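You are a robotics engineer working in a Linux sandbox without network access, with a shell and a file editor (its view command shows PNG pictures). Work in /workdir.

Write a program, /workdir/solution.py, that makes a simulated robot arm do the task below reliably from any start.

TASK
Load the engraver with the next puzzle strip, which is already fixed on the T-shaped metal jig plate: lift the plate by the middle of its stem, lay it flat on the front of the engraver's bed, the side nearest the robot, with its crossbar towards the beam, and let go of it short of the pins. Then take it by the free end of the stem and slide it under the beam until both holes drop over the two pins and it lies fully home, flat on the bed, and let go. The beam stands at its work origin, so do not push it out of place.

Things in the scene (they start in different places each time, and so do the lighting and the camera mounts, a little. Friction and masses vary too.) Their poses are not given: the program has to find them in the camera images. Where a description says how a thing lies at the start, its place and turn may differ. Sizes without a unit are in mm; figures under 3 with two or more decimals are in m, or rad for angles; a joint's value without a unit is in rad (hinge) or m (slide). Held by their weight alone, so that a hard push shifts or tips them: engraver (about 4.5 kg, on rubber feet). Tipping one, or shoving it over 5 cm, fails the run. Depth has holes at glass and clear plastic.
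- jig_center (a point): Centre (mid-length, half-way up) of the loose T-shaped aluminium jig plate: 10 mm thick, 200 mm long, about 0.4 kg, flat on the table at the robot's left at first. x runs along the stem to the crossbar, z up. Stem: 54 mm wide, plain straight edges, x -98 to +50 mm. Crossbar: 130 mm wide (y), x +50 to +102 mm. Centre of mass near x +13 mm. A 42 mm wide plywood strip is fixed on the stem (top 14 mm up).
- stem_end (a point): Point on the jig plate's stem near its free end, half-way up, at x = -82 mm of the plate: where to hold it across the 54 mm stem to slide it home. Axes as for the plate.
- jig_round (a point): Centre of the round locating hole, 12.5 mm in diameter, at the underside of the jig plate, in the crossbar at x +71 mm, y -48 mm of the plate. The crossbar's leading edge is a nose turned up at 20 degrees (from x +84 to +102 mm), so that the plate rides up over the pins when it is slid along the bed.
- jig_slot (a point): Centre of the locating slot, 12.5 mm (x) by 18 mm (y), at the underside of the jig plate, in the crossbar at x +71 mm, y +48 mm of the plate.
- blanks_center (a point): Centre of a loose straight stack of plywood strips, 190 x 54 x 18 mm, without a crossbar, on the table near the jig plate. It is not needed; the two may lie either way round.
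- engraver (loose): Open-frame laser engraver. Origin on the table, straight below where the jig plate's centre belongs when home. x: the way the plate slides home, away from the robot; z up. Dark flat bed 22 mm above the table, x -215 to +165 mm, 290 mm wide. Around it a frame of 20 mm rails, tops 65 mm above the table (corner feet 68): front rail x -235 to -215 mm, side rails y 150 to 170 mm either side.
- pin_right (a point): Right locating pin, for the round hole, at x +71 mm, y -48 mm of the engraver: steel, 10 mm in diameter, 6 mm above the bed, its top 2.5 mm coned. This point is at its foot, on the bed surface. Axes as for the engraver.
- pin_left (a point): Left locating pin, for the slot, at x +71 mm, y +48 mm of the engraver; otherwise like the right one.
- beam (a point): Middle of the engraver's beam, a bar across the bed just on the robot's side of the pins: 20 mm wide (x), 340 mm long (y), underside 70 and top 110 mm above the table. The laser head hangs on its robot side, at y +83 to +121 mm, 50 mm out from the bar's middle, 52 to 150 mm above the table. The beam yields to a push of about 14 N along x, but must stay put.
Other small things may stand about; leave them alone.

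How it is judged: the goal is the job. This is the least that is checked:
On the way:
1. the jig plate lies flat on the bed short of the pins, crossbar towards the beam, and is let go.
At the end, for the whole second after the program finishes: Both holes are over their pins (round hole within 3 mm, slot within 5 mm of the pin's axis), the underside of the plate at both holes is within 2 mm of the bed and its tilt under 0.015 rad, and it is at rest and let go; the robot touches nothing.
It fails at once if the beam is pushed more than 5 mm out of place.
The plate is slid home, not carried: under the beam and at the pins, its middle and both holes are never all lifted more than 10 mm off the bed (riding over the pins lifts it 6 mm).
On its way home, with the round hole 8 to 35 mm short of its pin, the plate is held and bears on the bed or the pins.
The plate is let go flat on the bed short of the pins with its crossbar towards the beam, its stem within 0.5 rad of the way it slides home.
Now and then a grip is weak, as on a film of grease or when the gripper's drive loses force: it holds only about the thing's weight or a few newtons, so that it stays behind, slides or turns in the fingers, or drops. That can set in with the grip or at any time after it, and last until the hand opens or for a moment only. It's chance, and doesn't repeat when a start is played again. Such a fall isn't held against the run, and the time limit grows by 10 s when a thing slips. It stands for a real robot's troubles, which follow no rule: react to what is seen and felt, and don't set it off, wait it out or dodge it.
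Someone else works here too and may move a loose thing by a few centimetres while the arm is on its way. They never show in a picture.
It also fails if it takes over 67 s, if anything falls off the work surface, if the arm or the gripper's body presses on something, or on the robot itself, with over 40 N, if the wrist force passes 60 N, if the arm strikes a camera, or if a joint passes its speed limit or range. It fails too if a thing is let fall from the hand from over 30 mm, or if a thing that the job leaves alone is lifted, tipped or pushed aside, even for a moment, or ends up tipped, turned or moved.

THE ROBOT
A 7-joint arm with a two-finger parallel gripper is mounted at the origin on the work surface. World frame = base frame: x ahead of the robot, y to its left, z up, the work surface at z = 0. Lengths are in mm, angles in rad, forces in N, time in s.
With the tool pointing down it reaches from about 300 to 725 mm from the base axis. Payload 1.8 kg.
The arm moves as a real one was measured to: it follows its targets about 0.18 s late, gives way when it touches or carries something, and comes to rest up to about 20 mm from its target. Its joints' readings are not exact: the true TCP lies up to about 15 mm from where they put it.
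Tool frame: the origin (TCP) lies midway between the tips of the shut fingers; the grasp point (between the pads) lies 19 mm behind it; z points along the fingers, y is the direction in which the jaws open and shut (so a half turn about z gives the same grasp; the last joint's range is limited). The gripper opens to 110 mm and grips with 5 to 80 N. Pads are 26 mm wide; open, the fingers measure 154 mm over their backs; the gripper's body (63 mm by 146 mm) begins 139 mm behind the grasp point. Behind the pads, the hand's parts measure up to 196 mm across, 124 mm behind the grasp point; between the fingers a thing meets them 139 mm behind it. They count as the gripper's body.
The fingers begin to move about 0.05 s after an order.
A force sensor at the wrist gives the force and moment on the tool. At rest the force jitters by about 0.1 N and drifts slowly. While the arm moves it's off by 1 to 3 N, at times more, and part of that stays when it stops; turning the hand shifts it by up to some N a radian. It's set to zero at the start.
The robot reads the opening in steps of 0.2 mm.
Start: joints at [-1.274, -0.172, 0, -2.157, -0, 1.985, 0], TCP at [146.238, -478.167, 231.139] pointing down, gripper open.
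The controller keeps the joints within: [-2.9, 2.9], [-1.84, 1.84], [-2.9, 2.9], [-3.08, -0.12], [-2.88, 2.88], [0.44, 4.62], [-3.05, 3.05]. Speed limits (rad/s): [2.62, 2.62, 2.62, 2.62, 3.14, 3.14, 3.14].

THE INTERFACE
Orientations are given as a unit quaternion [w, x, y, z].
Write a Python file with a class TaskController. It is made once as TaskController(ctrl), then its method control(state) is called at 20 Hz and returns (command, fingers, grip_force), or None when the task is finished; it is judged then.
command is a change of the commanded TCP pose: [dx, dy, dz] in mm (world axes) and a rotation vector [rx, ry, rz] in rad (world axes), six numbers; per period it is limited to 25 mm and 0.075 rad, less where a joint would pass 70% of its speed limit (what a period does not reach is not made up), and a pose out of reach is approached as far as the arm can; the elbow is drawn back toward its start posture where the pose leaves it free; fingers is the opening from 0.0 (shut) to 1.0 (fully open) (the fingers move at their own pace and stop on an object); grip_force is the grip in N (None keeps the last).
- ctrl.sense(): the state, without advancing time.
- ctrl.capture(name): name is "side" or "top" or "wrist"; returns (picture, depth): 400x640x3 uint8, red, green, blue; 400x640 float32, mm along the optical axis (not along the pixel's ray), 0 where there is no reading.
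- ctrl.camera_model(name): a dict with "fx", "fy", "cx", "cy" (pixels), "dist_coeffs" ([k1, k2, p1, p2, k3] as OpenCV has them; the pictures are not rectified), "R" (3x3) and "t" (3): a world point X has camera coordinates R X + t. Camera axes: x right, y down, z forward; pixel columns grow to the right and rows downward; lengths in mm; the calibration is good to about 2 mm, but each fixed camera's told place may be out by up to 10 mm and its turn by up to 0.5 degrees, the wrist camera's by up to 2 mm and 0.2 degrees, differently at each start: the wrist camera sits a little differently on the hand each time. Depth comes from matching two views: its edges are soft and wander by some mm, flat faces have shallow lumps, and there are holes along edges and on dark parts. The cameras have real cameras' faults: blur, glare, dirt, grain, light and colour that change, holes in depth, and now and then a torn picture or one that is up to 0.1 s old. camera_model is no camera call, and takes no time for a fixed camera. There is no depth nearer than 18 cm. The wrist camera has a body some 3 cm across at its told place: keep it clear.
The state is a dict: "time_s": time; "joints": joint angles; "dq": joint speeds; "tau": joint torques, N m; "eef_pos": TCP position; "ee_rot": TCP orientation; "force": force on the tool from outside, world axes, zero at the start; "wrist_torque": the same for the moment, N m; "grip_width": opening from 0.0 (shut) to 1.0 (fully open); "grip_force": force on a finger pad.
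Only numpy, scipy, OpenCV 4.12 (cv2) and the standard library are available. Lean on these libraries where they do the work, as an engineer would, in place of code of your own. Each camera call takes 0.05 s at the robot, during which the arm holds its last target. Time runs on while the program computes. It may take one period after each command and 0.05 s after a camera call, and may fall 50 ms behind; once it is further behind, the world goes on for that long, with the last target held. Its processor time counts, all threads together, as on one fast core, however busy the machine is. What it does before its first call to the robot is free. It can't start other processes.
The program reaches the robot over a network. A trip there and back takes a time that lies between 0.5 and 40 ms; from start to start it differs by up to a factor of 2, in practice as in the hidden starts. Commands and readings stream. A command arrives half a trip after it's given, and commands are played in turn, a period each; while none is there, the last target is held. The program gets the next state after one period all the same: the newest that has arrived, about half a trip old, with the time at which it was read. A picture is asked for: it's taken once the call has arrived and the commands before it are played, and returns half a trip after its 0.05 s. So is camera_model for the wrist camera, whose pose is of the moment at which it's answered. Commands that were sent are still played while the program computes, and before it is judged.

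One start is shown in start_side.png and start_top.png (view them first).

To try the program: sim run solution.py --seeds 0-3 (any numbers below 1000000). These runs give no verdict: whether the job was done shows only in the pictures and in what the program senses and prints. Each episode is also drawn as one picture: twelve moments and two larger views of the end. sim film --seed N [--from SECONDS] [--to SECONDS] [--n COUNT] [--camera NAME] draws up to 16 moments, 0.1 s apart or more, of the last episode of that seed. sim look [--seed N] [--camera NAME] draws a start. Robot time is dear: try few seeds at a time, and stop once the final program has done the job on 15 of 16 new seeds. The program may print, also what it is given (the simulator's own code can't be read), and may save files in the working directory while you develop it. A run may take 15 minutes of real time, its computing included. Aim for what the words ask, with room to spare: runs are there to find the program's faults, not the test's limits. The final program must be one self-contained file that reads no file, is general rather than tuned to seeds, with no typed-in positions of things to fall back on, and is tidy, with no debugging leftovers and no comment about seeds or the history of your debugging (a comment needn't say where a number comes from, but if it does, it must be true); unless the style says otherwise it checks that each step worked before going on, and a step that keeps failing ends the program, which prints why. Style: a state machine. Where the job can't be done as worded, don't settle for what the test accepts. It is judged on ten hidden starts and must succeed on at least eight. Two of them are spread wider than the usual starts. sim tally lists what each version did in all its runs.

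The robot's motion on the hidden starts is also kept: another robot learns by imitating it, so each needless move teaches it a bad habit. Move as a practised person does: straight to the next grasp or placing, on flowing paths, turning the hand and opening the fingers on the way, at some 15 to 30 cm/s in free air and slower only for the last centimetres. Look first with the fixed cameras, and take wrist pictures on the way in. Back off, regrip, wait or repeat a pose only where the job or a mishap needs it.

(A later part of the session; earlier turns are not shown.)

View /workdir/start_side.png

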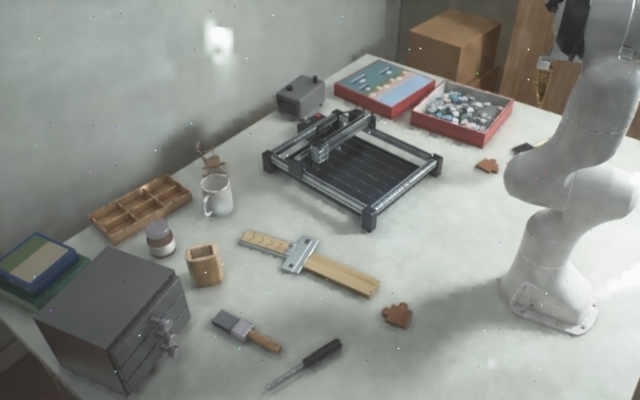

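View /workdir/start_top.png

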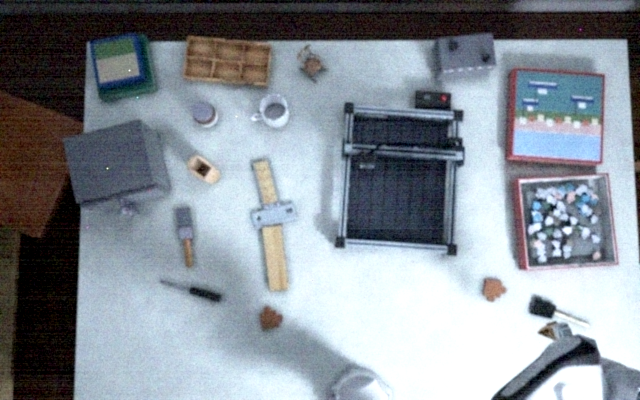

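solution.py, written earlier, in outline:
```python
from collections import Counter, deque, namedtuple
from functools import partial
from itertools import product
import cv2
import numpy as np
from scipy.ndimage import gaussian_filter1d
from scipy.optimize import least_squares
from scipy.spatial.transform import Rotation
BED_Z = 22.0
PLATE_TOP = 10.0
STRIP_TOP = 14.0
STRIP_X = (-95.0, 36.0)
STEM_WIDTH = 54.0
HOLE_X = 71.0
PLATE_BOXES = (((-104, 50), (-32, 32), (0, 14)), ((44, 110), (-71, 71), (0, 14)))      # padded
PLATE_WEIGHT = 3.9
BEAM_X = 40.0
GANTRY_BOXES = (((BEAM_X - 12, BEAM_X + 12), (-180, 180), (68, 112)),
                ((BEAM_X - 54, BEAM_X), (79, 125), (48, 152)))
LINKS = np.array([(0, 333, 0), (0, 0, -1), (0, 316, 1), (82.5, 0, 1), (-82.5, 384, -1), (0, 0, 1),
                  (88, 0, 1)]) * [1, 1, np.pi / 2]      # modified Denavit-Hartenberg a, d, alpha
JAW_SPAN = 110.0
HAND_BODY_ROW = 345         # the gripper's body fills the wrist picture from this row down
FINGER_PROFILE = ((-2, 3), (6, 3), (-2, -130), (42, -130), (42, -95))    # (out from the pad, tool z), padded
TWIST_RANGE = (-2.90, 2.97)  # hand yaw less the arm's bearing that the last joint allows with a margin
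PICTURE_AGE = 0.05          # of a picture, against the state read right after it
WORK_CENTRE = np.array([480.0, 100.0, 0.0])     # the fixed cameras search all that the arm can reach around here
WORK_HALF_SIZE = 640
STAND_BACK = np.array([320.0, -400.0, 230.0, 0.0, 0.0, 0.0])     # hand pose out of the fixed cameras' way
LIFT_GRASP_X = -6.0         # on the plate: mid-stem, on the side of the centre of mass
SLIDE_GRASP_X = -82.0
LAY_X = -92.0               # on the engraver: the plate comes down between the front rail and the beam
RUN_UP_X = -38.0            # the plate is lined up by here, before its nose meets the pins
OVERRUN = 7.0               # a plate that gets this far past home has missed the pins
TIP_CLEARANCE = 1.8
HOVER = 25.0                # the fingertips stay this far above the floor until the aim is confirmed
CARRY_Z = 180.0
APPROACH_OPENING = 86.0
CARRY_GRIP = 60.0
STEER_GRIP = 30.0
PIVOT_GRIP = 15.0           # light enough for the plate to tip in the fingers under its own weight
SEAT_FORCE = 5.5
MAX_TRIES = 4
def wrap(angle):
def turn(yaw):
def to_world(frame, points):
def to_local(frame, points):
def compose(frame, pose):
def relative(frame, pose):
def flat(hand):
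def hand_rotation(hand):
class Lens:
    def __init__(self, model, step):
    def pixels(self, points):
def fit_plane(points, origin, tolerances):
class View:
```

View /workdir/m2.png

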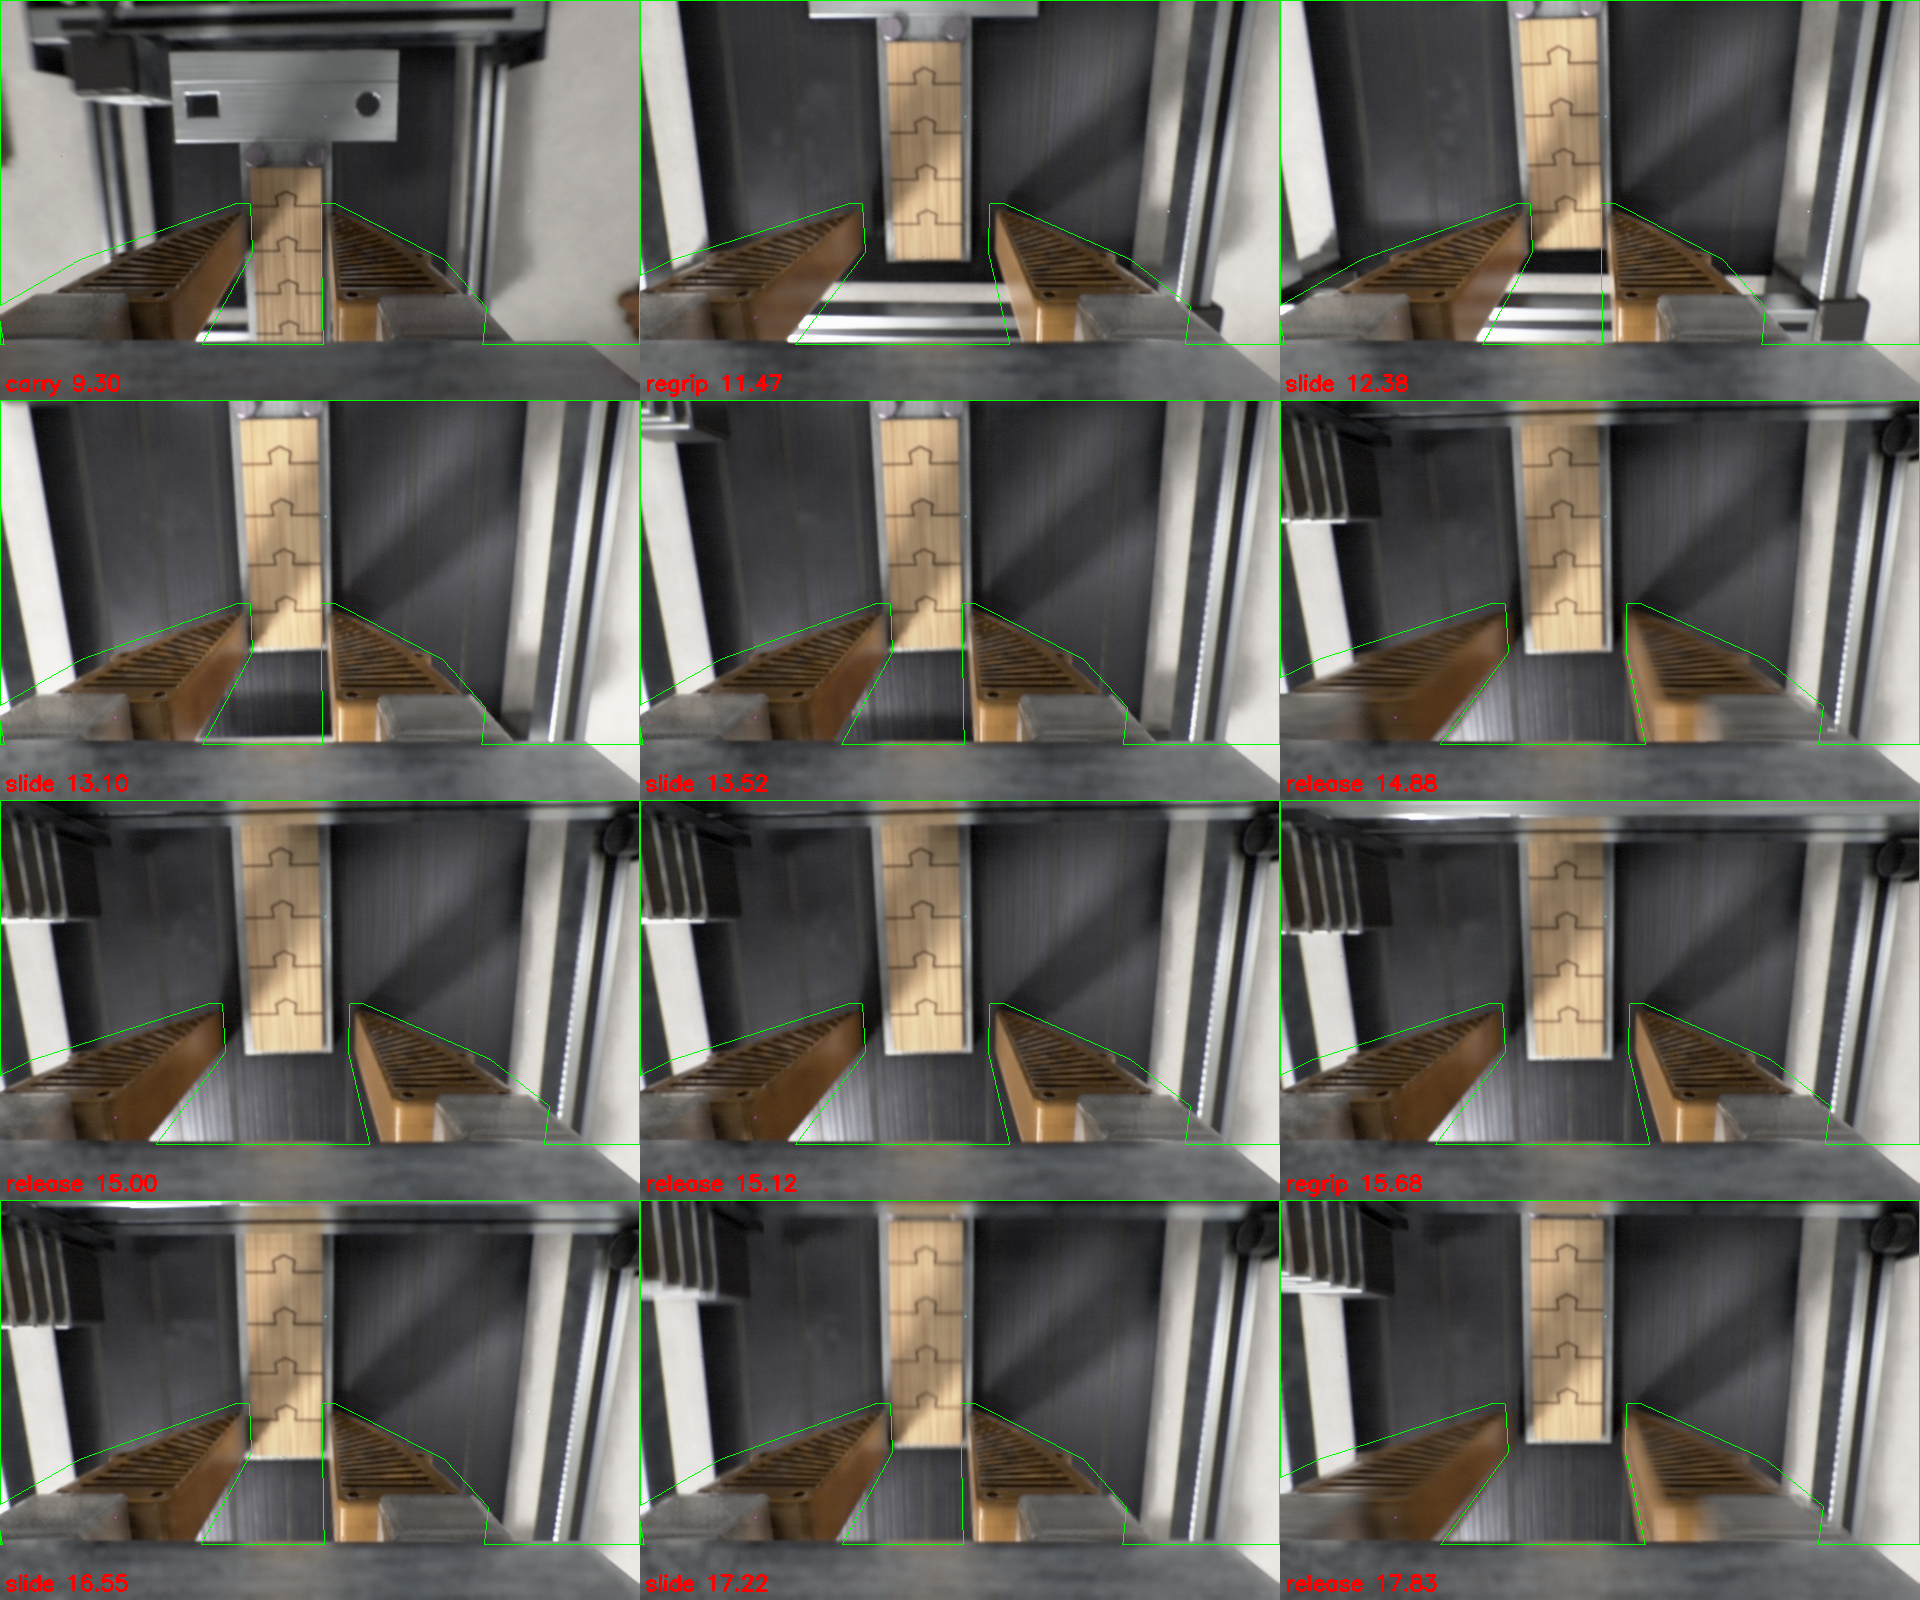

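```bash
cd /workdir; cat > rp.py <<'E'
from solution import *
import solution,pickle
np.set_printoptions(suppress=True,linewidth=250,precision=2)
def replay(seed,states):
    d=pickle.load(open(f'data/run{seed}.pkl','rb'))
    class C:
        st=d['log'][0]['st']
        def sense(s):return s.st
        def camera_model(s,n):return d['models'][n]
        def capture(s,n):return s.p['im'],s.p['d']
    c=C();T=TaskController(c);T.mount=d['mount']
    for i,p in enumerate(d['pics']):
        if p['state'] not in states:continue
        T.arm.history.clear();L=[l for l in d['log'] if p['st']['time_s']-.6<l['st']['time_s']<p['st']['time_s']-.01]
        for l in L:T.arm.read(l['st'])
        c.p=p;c.st=p['st'];T.plate=p['plate'];T.engraver=p['eng'];T.floor=p['floor'];T.hold=L[-1]['hold'] if L else None;T.hold_z=2
        yield T,p,d['pics'][min(i+1,len(d['pics'])-1)]
E
cat > t4.py <<'E'
from rp import *
lines={'dL':((15,145),(-195,145),22,'bed'),'dR':((-195,-145),(15,-145),22,'bed'),'dF':((-215,125),(-215,-125),22,'bed'),
'cL':((-195,145),(15,145),22,'light'),'cR':((15,-145),(-195,-145),22,'light'),'cF':((-215,-125),(-215,125),22,'light'),
'sL':((-195,160),(0,160),65,'groove'),'sR':((-195,-160),(0,-160),65,'groove'),'sF':((-225,125),(-225,-125),65,'groove'),'iF':((-215,125),(-215,-125),55,'groove'),'sB':((40,60),(40,-130),110,'groove'),
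'g78':((-195,78),(15,78),22,'groove'),'g-78':((-195,-78),(15,-78),22,'groove'),'g-117':((-195,-117),(15,-117),22,'groove')}
O={k:Outline([l]) for k,l in lines.items()}
print(' '*10+''.join('%-13s'%k for k in O))
for s in range(11):
  last=None
  for T,p,nx in replay(s,('carry','regrip','release')):
    if p['state']==last:continue
    last=p['state']
    v,h=T.wrist_view()
    if last=='carry':
        for box in PLATE_BOXES:v.hide(to_world(T.plate_in(h),spots(*box)+[0,0,h[2]-2]))
    T.level(v,h,22);e=nx['eng']
    for box in GANTRY_BOXES[1:]:v.hide(to_world(e,spots(*box)))
    z=cv2.resize((v.lens.rays@v.axes[2]).astype('f4'),(640,400))*v.depth+v.position[2]
    v.channels['bed']=(np.clip(1-abs(z-22)/22,0,1)*(v.depth>0)).astype('f4');r=''
    for k,o in O.items():
        sh,of=o.measure(v,e,0,8);of=of*o.normals[0].sum();r+='%-13s'%('%+.1f/%.1f(%d)'%(np.median(of),of.std(),len(of)) if len(of) else '')
    print('%-2d %-7s'%(s,last)+r)
E
python3 t4.py
```

```text
          dL           dR           dF           cL           cR           cF           sL           sR           sF           iF           sB           g78          g-78         g-117        
0  carry  +1.0/0.3(3)  +3.7/0.5(9)               +0.3/0.1(3)  -0.8/2.0(9)               +1.7/0.0(3)  +2.3/0.2(9)                            +1.1/0.0(4)               +2.5/0.1(4)  +2.3/0.4(9)  
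0  regrip -1.3/0.1(8)  +1.6/0.1(8)  +0.4/0.1(4)  -1.9/0.1(8)  +2.0/0.2(8)  +1.4/0.2(5)               +1.0/0.0(8)               +5.6/4.6(5)               -0.2/0.4(7)  +0.1/0.7(7)  +0.6/0.4(8)  
0  release-2.1/0.1(4)  +0.8/0.1(7)               -3.0/0.1(4)  +1.2/0.1(7)                            -0.0/0.1(7)                                         -1.0/0.5(5)  +0.0/0.8(5)  -0.7/0.7(6)  
1  carry  +2.5/0.3(3)  +3.6/0.6(11)              +0.6/0.3(3)  -2.9/1.5(11)              +2.5/0.1(3)  +2.7/0.5(11)                           -0.3/0.2(5)               +2.0/0.4(9)  +2.0/0.5(10) 
1  regrip -0.6/0.1(8)  +1.7/0.1(9)  +1.2/2.6(4)  -1.5/0.3(8)  +0.9/1.9(9)  +0.9/0.0(4)               +1.2/0.2(8)  -0.0/0.1(4)  +1.9/0.1(4)               -0.0/0.2(7)  +0.3/0.1(7)  +0.3/0.1(8)  
1  release-1.9/0.1(4)  +0.3/0.1(7)               -2.4/0.2(4)  +0.0/1.0(7)                            +0.1/0.1(7)                                         -1.0/0.1(5)  -0.9/0.1(5)  -0.9/0.1(6)  
2  carry  +1.0/0.2(3)  +2.3/0.7(9)               -0.4/0.3(3)  -0.4/1.5(9)               +1.5/0.1(3)  +0.9/0.2(9)                            -2.9/0.2(5)               +0.8/0.5(4)  +1.2/0.7(2)  
2  regrip -0.7/0.1(7)  +0.8/0.2(8)  +0.2/0.3(4)  -1.1/0.0(7)  +0.9/0.1(8)  +1.1/0.5(5)               +1.1/0.1(8)               -4.9/0.2(5)               +0.2/0.2(6)  -0.0/0.4(6)  +0.0/0.1(8)  
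2  release-1.4/0.2(4)  +0.0/0.2(7)               -2.0/0.0(4)  +0.2/0.1(7)                            +0.1/0.1(7)                                         -0.9/0.4(5)  -1.1/0.4(5)  -0.8/0.1(6)  
3  carry  +2.1/0.5(4)  +5.0/1.3(9)               -0.9/0.2(4)  +1.3/1.2(10)              +2.4/0.2(4)  +3.4/0.6(10)                           +0.1/0.7(5)               +3.5/0.6(5)  +3.1/1.1(2)  
3  regrip -1.0/0.1(8)  +1.2/1.0(8)  +0.8/0.1(4)  -1.7/0.2(8)  +1.6/0.1(8)  +1.8/0.2(5)               +1.1/0.1(8)               -4.2/5.7(5)               +0.1/0.6(6)  -0.8/1.0(6)  +0.3/0.5(7)  
3  release-2.1/0.1(4)  +0.4/0.2(7)               -2.8/0.0(4)  +0.9/0.0(7)                            +0.3/0.1(7)                                         -0.7/0.6(5)  -1.5/0.2(5)  -0.4/0.4(6)  
4  carry  +1.0/0.3(3)  +2.8/1.4(11)              -1.0/0.0(3)  +0.8/1.2(11)              +1.5/0.1(3)  +2.2/0.4(10)                           +1.2/0.7(6)               +2.0/0.6(8)  +1.9/0.7(9)  
4  regrip -1.1/0.1(8)  +1.5/0.2(8)  +0.2/0.3(4)  -2.1/0.1(8)  +1.7/0.1(8)  +1.6/0.2(5)               +1.1/0.0(8)               -4.3/5.5(5)               +0.0/0.1(6)  +0.4/0.7(7)  +0.3/0.1(8)  
4  release-2.2/0.1(4)  +0.6/0.1(7)               -3.1/0.0(4)  +0.8/0.1(7)                            +0.2/0.0(7)                                         -1.1/0.1(5)  -0.6/0.2(5)  -0.5/0.1(6)  
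5  carry  -0.4/0.2(4)  +2.1/0.3(11)              -2.5/0.3(4)  +2.3/3.5(11)              +0.2/0.1(4)  +1.5/0.3(10)                           -1.6/0.3(10)              +0.3/0.4(4)  +0.5/0.7(10) 
5  regrip -1.1/0.1(8)  +2.2/0.2(8)  +7.6/0.1(4)  -2.2/0.0(8)  +2.3/0.3(8)                            +1.7/0.2(8)               +3.5/0.1(2)               +0.2/0.7(7)  -0.8/0.3(6)  +2.0/1.1(7)  
5  release-1.4/0.1(3)  +1.9/0.2(7)               -2.5/0.0(3)  +2.2/0.2(7)                            +1.7/0.1(7)                                         +0.5/1.3(4)  +0.5/0.9(5)  +1.4/1.2(6)  
5  regrip -0.9/0.3(3)  +1.7/0.8(6)               -2.5/0.3(3)  +1.5/0.7(6)                            +1.8/0.9(7)                                         -0.4/1.0(4)  +0.7/0.3(4)  +0.6/1.7(5)  
5  release-1.3/0.3(4)  +1.9/0.5(7)               -2.4/0.2(4)  +2.0/0.3(7)                            +1.5/0.5(8)                                         +0.2/0.9(5)  +0.7/0.9(5)  +1.6/1.1(6)  
6  carry  -2.3/0.6(7)  +1.1/0.3(8)  -1.2/0.5(6)  -1.9/0.3(7)  +2.3/0.8(8)  +0.3/0.5(6)  -1.2/0.3(7)  +0.3/0.2(8)  -1.7/0.3(8)  +5.9/4.1(7)               -1.0/0.7(6)  +0.8/0.0(1)  -1.8/2.4(3)  
6  regrip -2.2/0.1(8)  +1.2/0.2(9)  +0.0/0.1(4)  -2.6/0.1(8)  +2.0/0.3(8)  +0.9/0.1(5)               +1.0/0.3(8)  -0.6/0.1(5)  +1.2/2.1(5)               -0.6/0.9(7)  +0.5/1.3(7)  +2.3/1.7(8)  
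6  release-2.9/0.1(4)  +0.5/0.1(7)               -3.5/0.2(4)  +1.2/0.0(7)                            +0.6/0.1(7)                                         -1.4/0.9(5)  +0.1/1.1(5)  +1.6/1.9(4)  
7  carry  -1.3/0.2(3)  +1.7/1.0(10)              -2.7/0.1(3)  -1.0/1.1(10)              -0.8/0.0(3)  +0.6/0.1(9)                            -1.4/0.3(4)               +0.8/0.2(4)  +0.5/0.3(9)  
7  regrip -1.5/0.1(8)  +1.7/0.3(8)  +0.6/0.2(4)  -2.0/0.1(8)  +1.9/0.1(8)  +1.3/0.3(5)               +1.3/0.1(8)               -4.0/4.0(5)               -0.3/0.1(7)  +0.4/0.2(7)  +0.5/0.1(8)  
7  release-1.6/0.1(3)  +1.6/0.2(6)               -2.2/0.0(3)  +1.9/0.1(6)                            +1.2/0.1(7)                                         -0.3/0.2(4)  +0.4/0.1(4)  +0.7/0.1(5)  
7  regrip -1.4/0.1(5)  +1.6/0.1(8)               -2.0/0.1(5)  +1.7/0.1(8)                            +1.1/0.2(9)                                         -0.2/0.1(6)  +0.4/0.2(6)  +0.6/0.1(7)  
7  release-1.4/0.0(2)  +1.6/0.1(6)               -2.2/0.0(2)  +1.8/0.1(6)                            +1.4/0.1(6)                                         -0.4/0.3(4)  +0.6/0.1(4)  +0.7/0.1(5)  
7  regrip -1.4/0.1(5)  +1.6/0.1(8)               -2.0/0.1(5)  +1.8/0.1(8)                            +1.3/0.2(9)                                         -0.3/0.2(6)  +0.4/0.1(6)  +0.5/0.1(7)  
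7  release-2.6/2.3(4)  +0.5/0.1(7)               -3.1/0.0(4)  +1.0/0.1(7)                            +0.3/0.1(7)                                         -1.4/0.1(5)  -0.6/0.2(5)  -0.3/0.1(6)  
8  carry  +0.6/0.3(4)  +2.4/0.9(10)              -1.3/0.1(4)  +1.0/1.2(10)              +1.0/0.0(4)  +1.6/0.1(10)                           +1.5/0.6(5)               +1.1/0.0(1)  +2.6/0.0(1)  
8  regrip -1.1/0.2(8)  +1.2/0.2(8)  +1.2/0.2(4)  -1.8/0.1(8)  +1.7/0.1(8)  +1.7/0.2(5)               +0.9/0.4(8)               +6.7/5.4(5)               +0.2/0.2(6)  -0.6/0.5(6)  +0.6/0.3(6)  
8  release-2.2/0.2(4)  +0.4/0.1(7)               -2.9/0.0(4)  +0.7/0.1(7)                            +0.0/0.1(7)                                         -0.2/1.4(5)  -1.0/0.5(5)  -0.7/0.4(6)  
9  carry  +1.3/0.3(3)  +3.9/1.1(9)               +0.2/0.1(3)  -0.4/1.2(9)               +1.6/0.1(3)  +2.4/0.2(9)                            -3.0/0.4(4)               +2.7/0.8(2)  +2.3/0.6(8)  
9  regrip -1.1/0.1(8)  +1.6/0.2(9)  +1.2/1.4(5)  -1.6/0.1(8)  +1.7/0.1(9)  +1.7/0.5(5)               +2.0/0.1(8)               -3.6/2.7(5)               +0.2/0.7(7)  -0.2/0.8(6)  -0.2/0.6(8)  
9  release-1.9/0.1(4)  +0.7/0.2(7)               -2.6/0.0(4)  +0.7/0.1(7)                            +0.8/0.1(7)                                         -1.2/0.6(5)  -0.2/0.7(5)  -1.0/0.4(6)  
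10 carry  +1.7/0.3(3)  +3.7/1.0(10)              -0.1/0.2(3)  +0.1/0.8(10)              +2.2/0.1(3)  +2.3/0.2(10)                           +1.3/0.4(6)               +2.6/0.7(9)  +2.7/0.6(9)  
10 regrip -1.1/0.1(8)  +1.2/0.1(8)  +0.2/0.2(4)  -1.7/0.1(8)  +1.4/0.1(8)  +1.2/0.1(5)               +0.8/0.1(8)               +6.3/5.5(5)               -0.1/0.1(7)  +0.2/0.1(7)  +0.3/0.0(8)  
10 release-2.0/0.2(4)  +0.2/0.2(7)               -2.6/0.0(4)  +0.6/0.2(7)                            -0.0/0.0(7)                                         -0.9/0.2(5)  -0.5/0.1(5)  -0.5/0.1(6)
```

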